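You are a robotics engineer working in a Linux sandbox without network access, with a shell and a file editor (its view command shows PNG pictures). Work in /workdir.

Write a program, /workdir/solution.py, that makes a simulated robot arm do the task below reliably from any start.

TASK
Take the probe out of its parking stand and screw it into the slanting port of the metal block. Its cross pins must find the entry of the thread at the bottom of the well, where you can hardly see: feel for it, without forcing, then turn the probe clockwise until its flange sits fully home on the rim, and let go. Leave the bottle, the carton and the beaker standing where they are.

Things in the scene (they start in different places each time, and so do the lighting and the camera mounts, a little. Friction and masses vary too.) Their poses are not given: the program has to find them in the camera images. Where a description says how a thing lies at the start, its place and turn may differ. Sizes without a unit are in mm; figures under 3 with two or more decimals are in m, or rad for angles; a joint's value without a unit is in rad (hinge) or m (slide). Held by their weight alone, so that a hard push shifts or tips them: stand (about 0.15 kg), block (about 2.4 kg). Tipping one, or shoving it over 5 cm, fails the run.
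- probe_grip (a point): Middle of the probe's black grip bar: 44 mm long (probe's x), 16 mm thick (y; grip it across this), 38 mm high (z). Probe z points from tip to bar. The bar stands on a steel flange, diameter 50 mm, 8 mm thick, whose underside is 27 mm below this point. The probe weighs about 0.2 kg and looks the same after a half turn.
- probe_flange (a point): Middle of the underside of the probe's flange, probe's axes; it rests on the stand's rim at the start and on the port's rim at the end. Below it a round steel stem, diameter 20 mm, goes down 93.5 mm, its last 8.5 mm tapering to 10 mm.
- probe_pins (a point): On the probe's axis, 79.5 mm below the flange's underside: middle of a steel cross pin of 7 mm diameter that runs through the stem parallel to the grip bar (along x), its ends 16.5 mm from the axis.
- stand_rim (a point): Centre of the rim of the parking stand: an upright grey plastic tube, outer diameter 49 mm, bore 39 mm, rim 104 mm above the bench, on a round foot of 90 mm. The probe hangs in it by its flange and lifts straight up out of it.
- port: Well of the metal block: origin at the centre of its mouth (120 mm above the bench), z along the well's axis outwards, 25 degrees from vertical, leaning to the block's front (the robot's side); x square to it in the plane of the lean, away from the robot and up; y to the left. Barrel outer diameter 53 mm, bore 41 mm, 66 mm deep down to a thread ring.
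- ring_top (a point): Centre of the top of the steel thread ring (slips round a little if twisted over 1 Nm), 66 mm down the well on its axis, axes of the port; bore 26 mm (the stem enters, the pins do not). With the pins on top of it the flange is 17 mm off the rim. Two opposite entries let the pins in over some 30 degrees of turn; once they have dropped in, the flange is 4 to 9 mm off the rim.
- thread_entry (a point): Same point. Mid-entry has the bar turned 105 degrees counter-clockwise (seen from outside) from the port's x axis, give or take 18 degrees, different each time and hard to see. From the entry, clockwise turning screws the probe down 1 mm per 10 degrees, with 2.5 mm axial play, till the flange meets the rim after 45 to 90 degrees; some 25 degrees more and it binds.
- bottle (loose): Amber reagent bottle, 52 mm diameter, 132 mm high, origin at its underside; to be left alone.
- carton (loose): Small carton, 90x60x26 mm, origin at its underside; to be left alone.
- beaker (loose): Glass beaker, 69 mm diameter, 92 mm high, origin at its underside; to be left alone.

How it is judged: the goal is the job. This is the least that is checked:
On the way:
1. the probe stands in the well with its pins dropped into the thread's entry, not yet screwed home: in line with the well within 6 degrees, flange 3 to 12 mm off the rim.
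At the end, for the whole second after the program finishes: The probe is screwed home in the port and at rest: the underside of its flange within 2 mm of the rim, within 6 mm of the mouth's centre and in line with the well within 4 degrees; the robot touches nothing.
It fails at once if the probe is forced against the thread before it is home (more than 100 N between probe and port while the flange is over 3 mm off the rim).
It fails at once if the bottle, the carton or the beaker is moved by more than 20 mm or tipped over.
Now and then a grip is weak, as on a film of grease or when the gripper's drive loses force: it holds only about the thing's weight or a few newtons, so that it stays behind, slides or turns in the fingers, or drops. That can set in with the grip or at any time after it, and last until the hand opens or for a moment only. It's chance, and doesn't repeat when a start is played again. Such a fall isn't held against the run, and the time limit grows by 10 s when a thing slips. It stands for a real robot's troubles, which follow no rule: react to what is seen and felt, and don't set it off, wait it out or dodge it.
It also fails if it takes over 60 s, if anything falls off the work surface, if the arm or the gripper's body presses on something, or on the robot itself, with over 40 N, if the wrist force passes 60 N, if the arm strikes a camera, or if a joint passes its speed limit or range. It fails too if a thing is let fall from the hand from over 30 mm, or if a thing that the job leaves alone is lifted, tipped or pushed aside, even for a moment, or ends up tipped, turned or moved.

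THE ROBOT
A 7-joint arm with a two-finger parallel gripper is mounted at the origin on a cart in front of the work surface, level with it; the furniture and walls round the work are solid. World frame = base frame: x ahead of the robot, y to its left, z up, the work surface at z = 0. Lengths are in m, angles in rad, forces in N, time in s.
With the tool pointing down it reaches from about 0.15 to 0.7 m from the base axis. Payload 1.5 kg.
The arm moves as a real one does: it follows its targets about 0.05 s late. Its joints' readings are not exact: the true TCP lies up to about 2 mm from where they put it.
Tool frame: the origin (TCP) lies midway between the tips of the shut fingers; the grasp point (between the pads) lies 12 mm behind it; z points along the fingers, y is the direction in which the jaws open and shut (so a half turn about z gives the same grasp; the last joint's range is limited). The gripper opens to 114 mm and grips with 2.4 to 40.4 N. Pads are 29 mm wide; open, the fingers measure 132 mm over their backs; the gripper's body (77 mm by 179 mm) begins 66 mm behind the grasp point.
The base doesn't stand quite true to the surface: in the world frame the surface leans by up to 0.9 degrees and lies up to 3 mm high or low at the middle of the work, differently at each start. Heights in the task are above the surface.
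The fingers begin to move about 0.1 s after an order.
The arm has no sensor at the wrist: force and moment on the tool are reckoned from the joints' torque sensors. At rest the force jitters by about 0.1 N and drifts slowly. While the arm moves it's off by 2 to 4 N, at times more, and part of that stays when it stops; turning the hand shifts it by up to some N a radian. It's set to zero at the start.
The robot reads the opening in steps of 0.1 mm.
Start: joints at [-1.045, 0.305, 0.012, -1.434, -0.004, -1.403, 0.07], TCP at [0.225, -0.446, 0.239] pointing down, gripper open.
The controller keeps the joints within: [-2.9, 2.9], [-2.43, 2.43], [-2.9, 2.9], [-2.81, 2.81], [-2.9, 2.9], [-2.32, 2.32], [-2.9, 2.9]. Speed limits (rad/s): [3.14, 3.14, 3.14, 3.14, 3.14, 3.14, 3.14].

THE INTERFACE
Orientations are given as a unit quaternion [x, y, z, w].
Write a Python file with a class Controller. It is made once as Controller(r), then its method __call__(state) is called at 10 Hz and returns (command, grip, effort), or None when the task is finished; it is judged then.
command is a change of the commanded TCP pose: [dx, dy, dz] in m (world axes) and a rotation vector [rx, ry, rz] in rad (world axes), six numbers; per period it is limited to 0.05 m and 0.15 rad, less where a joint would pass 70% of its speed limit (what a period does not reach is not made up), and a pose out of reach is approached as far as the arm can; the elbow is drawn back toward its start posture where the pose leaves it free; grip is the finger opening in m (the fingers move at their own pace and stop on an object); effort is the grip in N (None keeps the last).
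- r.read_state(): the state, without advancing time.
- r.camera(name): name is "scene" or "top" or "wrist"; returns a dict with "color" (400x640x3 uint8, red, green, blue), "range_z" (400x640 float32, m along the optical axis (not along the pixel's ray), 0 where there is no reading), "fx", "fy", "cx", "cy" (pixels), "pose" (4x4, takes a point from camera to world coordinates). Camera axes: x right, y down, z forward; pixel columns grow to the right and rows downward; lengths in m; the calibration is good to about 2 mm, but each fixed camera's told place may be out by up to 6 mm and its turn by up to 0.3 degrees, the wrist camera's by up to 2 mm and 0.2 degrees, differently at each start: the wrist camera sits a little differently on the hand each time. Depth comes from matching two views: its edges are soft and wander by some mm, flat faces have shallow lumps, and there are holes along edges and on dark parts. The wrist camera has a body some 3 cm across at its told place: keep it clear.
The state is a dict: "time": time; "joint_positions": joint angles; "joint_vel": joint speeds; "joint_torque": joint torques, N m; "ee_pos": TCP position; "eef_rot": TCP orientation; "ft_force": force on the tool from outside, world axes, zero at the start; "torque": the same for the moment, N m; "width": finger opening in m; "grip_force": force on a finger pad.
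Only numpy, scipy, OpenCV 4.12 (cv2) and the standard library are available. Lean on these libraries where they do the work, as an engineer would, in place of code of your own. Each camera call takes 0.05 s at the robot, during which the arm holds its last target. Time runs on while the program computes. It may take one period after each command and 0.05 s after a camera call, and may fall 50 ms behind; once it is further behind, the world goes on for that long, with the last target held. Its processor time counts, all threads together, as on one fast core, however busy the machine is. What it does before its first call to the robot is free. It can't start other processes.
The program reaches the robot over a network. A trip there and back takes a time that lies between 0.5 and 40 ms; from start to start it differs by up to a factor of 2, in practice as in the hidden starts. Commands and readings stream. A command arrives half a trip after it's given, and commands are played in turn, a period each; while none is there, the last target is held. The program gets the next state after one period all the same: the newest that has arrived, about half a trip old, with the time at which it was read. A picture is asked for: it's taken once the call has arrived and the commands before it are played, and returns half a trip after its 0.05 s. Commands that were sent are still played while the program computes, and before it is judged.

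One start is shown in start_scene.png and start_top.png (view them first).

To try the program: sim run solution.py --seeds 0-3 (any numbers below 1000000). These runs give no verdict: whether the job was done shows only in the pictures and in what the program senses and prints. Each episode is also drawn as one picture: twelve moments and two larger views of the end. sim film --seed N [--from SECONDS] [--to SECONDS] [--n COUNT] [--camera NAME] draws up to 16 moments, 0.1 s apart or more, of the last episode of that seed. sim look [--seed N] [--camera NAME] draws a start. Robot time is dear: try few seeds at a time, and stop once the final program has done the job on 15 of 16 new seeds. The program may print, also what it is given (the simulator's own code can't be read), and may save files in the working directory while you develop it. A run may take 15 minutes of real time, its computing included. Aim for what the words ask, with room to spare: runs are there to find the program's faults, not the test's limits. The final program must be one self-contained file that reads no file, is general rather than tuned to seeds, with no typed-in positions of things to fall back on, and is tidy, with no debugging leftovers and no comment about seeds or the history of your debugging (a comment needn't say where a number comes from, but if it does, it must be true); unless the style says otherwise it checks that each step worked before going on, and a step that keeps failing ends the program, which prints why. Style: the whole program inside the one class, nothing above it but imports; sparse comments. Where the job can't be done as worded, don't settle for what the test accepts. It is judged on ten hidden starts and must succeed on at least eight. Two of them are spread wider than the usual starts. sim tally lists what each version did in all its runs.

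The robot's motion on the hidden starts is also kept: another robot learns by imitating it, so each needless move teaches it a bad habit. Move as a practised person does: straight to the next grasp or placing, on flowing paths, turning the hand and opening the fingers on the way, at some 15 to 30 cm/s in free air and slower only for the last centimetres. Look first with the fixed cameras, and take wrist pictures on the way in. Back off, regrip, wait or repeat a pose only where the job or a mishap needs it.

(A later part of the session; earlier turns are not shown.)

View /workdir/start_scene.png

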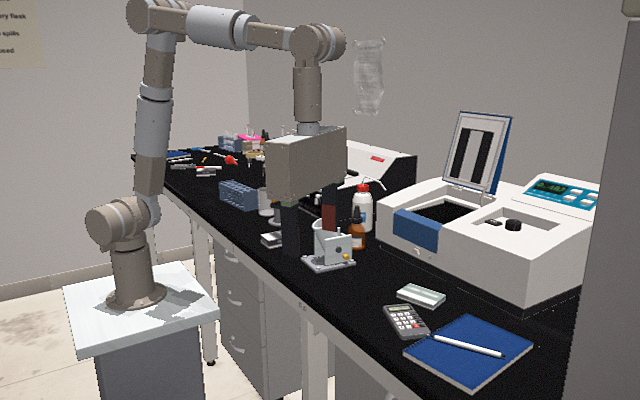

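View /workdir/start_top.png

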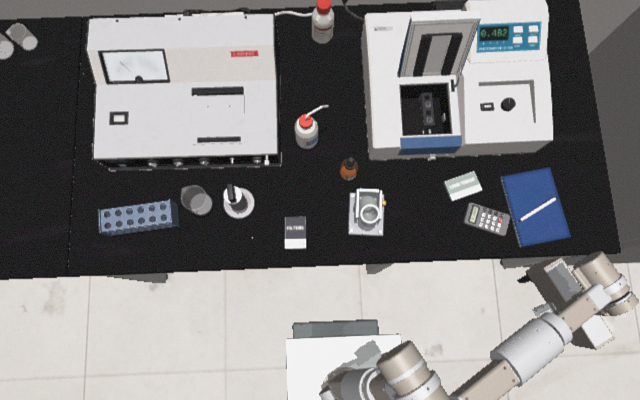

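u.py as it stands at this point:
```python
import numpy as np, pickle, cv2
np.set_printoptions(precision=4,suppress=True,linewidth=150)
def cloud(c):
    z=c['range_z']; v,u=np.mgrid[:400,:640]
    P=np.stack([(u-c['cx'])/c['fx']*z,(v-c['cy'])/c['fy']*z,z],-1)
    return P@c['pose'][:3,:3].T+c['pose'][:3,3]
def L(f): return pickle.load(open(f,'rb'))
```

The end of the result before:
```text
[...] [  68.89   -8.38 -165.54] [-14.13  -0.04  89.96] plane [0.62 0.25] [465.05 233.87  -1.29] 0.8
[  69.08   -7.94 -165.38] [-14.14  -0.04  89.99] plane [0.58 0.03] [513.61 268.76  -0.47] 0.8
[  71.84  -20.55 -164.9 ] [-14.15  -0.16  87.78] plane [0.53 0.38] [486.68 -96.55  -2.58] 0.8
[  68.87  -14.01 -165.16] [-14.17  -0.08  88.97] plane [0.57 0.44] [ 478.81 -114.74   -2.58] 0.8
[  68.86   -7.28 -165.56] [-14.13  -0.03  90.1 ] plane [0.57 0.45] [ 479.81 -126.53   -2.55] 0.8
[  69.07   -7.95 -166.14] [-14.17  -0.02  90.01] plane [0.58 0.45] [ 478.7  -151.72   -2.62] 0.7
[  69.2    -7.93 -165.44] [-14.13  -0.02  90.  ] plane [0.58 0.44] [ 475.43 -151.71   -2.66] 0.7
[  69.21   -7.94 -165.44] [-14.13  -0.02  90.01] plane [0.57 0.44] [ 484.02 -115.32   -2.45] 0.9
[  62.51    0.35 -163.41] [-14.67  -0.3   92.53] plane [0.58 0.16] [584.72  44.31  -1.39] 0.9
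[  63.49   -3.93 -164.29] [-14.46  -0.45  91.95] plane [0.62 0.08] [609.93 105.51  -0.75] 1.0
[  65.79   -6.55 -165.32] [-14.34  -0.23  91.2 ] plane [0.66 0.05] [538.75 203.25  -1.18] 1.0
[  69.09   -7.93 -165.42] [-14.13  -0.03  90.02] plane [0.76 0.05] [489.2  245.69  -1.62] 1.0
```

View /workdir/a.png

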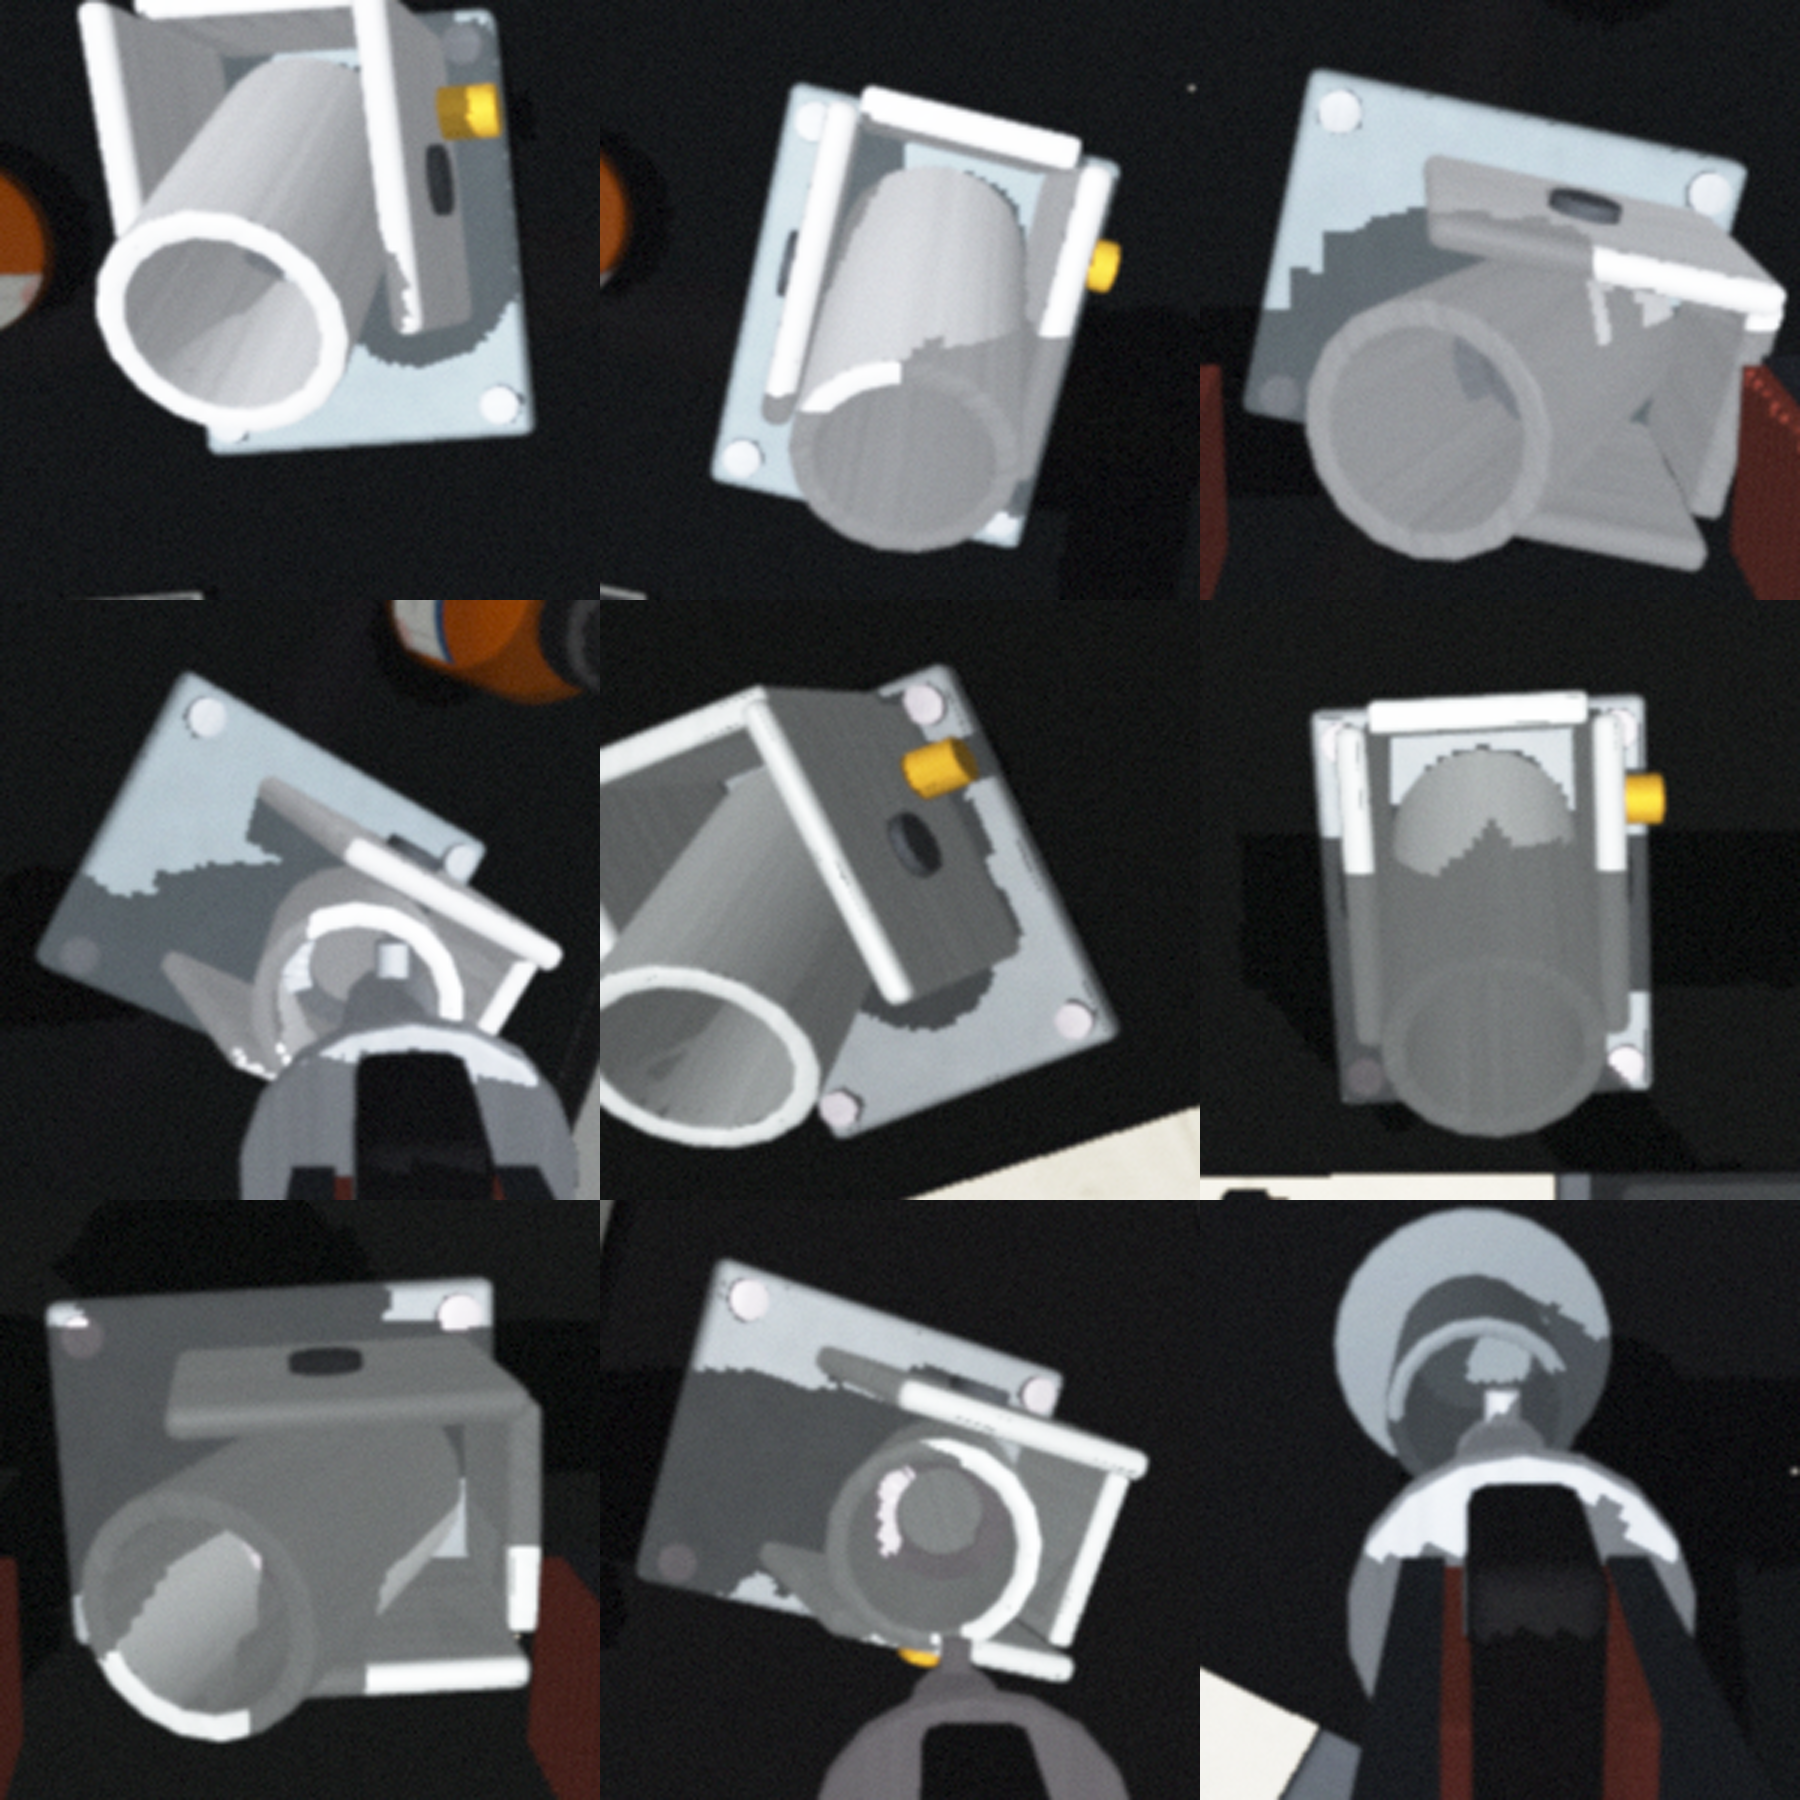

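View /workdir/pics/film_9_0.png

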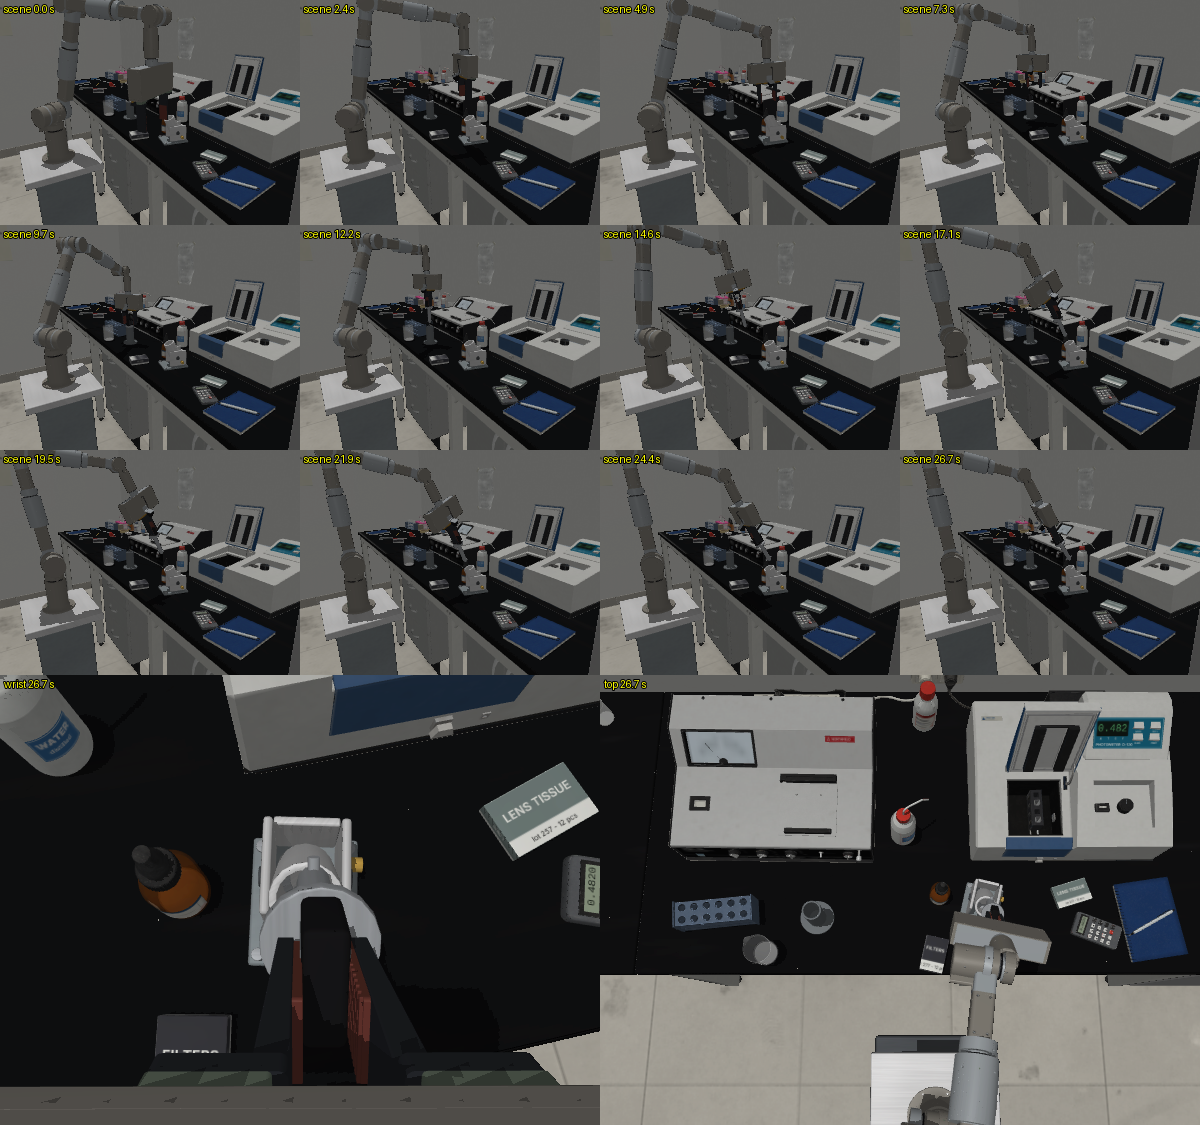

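```bash
cd /workdir; cat > g.py <<'E'
from u import *
from scipy.spatial.transform import Rotation as Ro
from scipy.optimize import least_squares
A=L('d/ex_0.241.pkl')[1];B=L('d/ex_0.221.pkl')[1]
def ext(q): return np.linalg.norm(np.maximum(q,0),axis=1)+np.minimum(q.max(1),0)
def box(P,lo,hi): return ext(np.maximum(np.array(lo)-P,P-np.array(hi)))
Rp=Ro.from_euler('y',-25,degrees=True).as_matrix()
def sdf(P,g):
    Q=(P-[0,0,120])@Rp;r=np.hypot(Q[:,0],Q[:,1]);S=np.c_[P[:,0],abs(P[:,1]),P[:,2]]
    return np.min([ext(np.c_[abs(r-23.5)-3,abs(Q[:,2]+50)-50]),ext(np.c_[abs(r-19)-6,abs(Q[:,2]+83)-17]),box(S,[g[0],-9,-9],g[1:4]),box(S,[g[4],g[5],0],g[6:9]),box(S,[g[9],-9,0],g[10:13])],0)
views=[(A[i][0],[510,-125,1,-11],[-.3,.5]) for i in(0,1,2,11,12)]+[(B[i][0],[430,240,-1,0],[.62,.2]) for i in (0,1,2,10,11,12)]
def loc(P,x,t): return (P-x[:3])@(Ro.from_rotvec(np.radians([t[1],-t[0],0]))*Ro.from_euler('z',x[3],degrees=True)).as_matrix()
Ps=[]
for c,x,t in views:
    P=cloud(c)*1e3;z=c['range_z'];k=np.ones((3,3));sm=cv2.dilate(z,k)-cv2.erode(z,k)
    Q=loc(P,np.array(x),t);m=(z>0)&(sm<.008)&(c['color'].min(2)>55)&(abs(Q[...,0]-20)<80)&(abs(Q[...,1])<60)&(Q[...,2]<138)&(Q[...,2]>-5)
    Ps.append(P[m][::4])
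g0=[-35,80,48,10,0,30,70,37,85,65,72,30,80]
def f(v): return np.concatenate([sdf(loc(P,v[13+4*i:17+4*i],views[i][2]),v[:13]) for i,P in enumerate(Ps)])
v=np.r_[g0,np.ravel([x for _,x,_ in views])].astype(float)
for s in (4,1): v=least_squares(f,v,loss='cauchy',f_scale=s,max_nfev=40).x
print(v[:13].round(1));print(v[13:].reshape(-1,4).round(2),np.median(abs(f(v))),[len(P) for P in Ps])
pickle.dump(v,open('d/v.pkl','wb'))
Q=np.vstack([loc(P,v[13+4*i:17+4*i],views[i][2]) for i,P in enumerate(Ps)])
im=np.zeros((1280,1920,3),np.uint8)
for k,(a,b,oa,ob) in enumerate(((0,1,60,80),(0,2,60,10),(1,2,80,10))):
    im[np.clip(639-(Q[:,b]+ob)*4,0,639).astype(int),k*640+np.clip((Q[:,a]+oa)*4,0,639).astype(int)]=255
for k,c in enumerate((A[8][0],A[12][0],B[10][0])):
    z=c['range_z'][130:370,215:455];h=cv2.applyColorMap(np.clip((z-.12)/.2*255,0,255).astype(np.uint8),cv2.COLORMAP_TURBO);h[z==0]=0
    im[640:,k*640:k*640+640]=cv2.resize(h,(640,640),interpolation=0)
cv2.imwrite('a.png',im)
print([round(s['grip_force']) for s,_,_ in L('d/ex_0.221.pkl')[0]][90::3])
E
time python3 g.py
```

View /workdir/a.png

```text
[-4.2100e+01  8.1200e+01  4.9000e+01  9.7000e+00 -7.2000e+00  2.8000e+01  8.2400e+01  3.4900e+01  8.4000e+01  2.3869e+14 -2.4688e+14  4.4510e+14
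 -3.0373e+14]
[[ 497.19 -120.02    2.06  -13.73]
 [ 503.27 -122.02    2.98  -14.04]
 [ 498.53 -122.11    2.2   -13.23]
 [ 500.19 -122.26    1.38  -14.29]
 [ 500.21 -122.26    1.49  -14.49]
 [ 417.41  236.99   -1.56    0.98]
 [ 414.45  241.87   -1.4     2.29]
 [ 421.02  242.52   -0.79    3.03]
 [ 417.82  241.19   -2.13    1.28]
 [ 417.34  241.62   -2.23    2.07]
 [ 417.52  241.17   -2.1     2.6 ]] 0.7431190701179204 [3595, 2349, 4124, 1750, 2034, 4205, 2233, 3868, 2477, 2368, 2179]
[0, 0, 0, 40, 40, 40, 40, 40, 40, 40, 40, 40, 40, 40, 40, 40, 40, 40, 40, 40, 40, 40, 40, 40, 40, 40, 40, 40, 40, 40, 40, 40, 40, 40, 40, 40, 40, 40, 40, 40, 40, 40, 40, 40, 40, 40, 40, 40, 40, 40, 40, 40]

real	0m48.785s
user	1m28.609s
sys	0m0.470s
```

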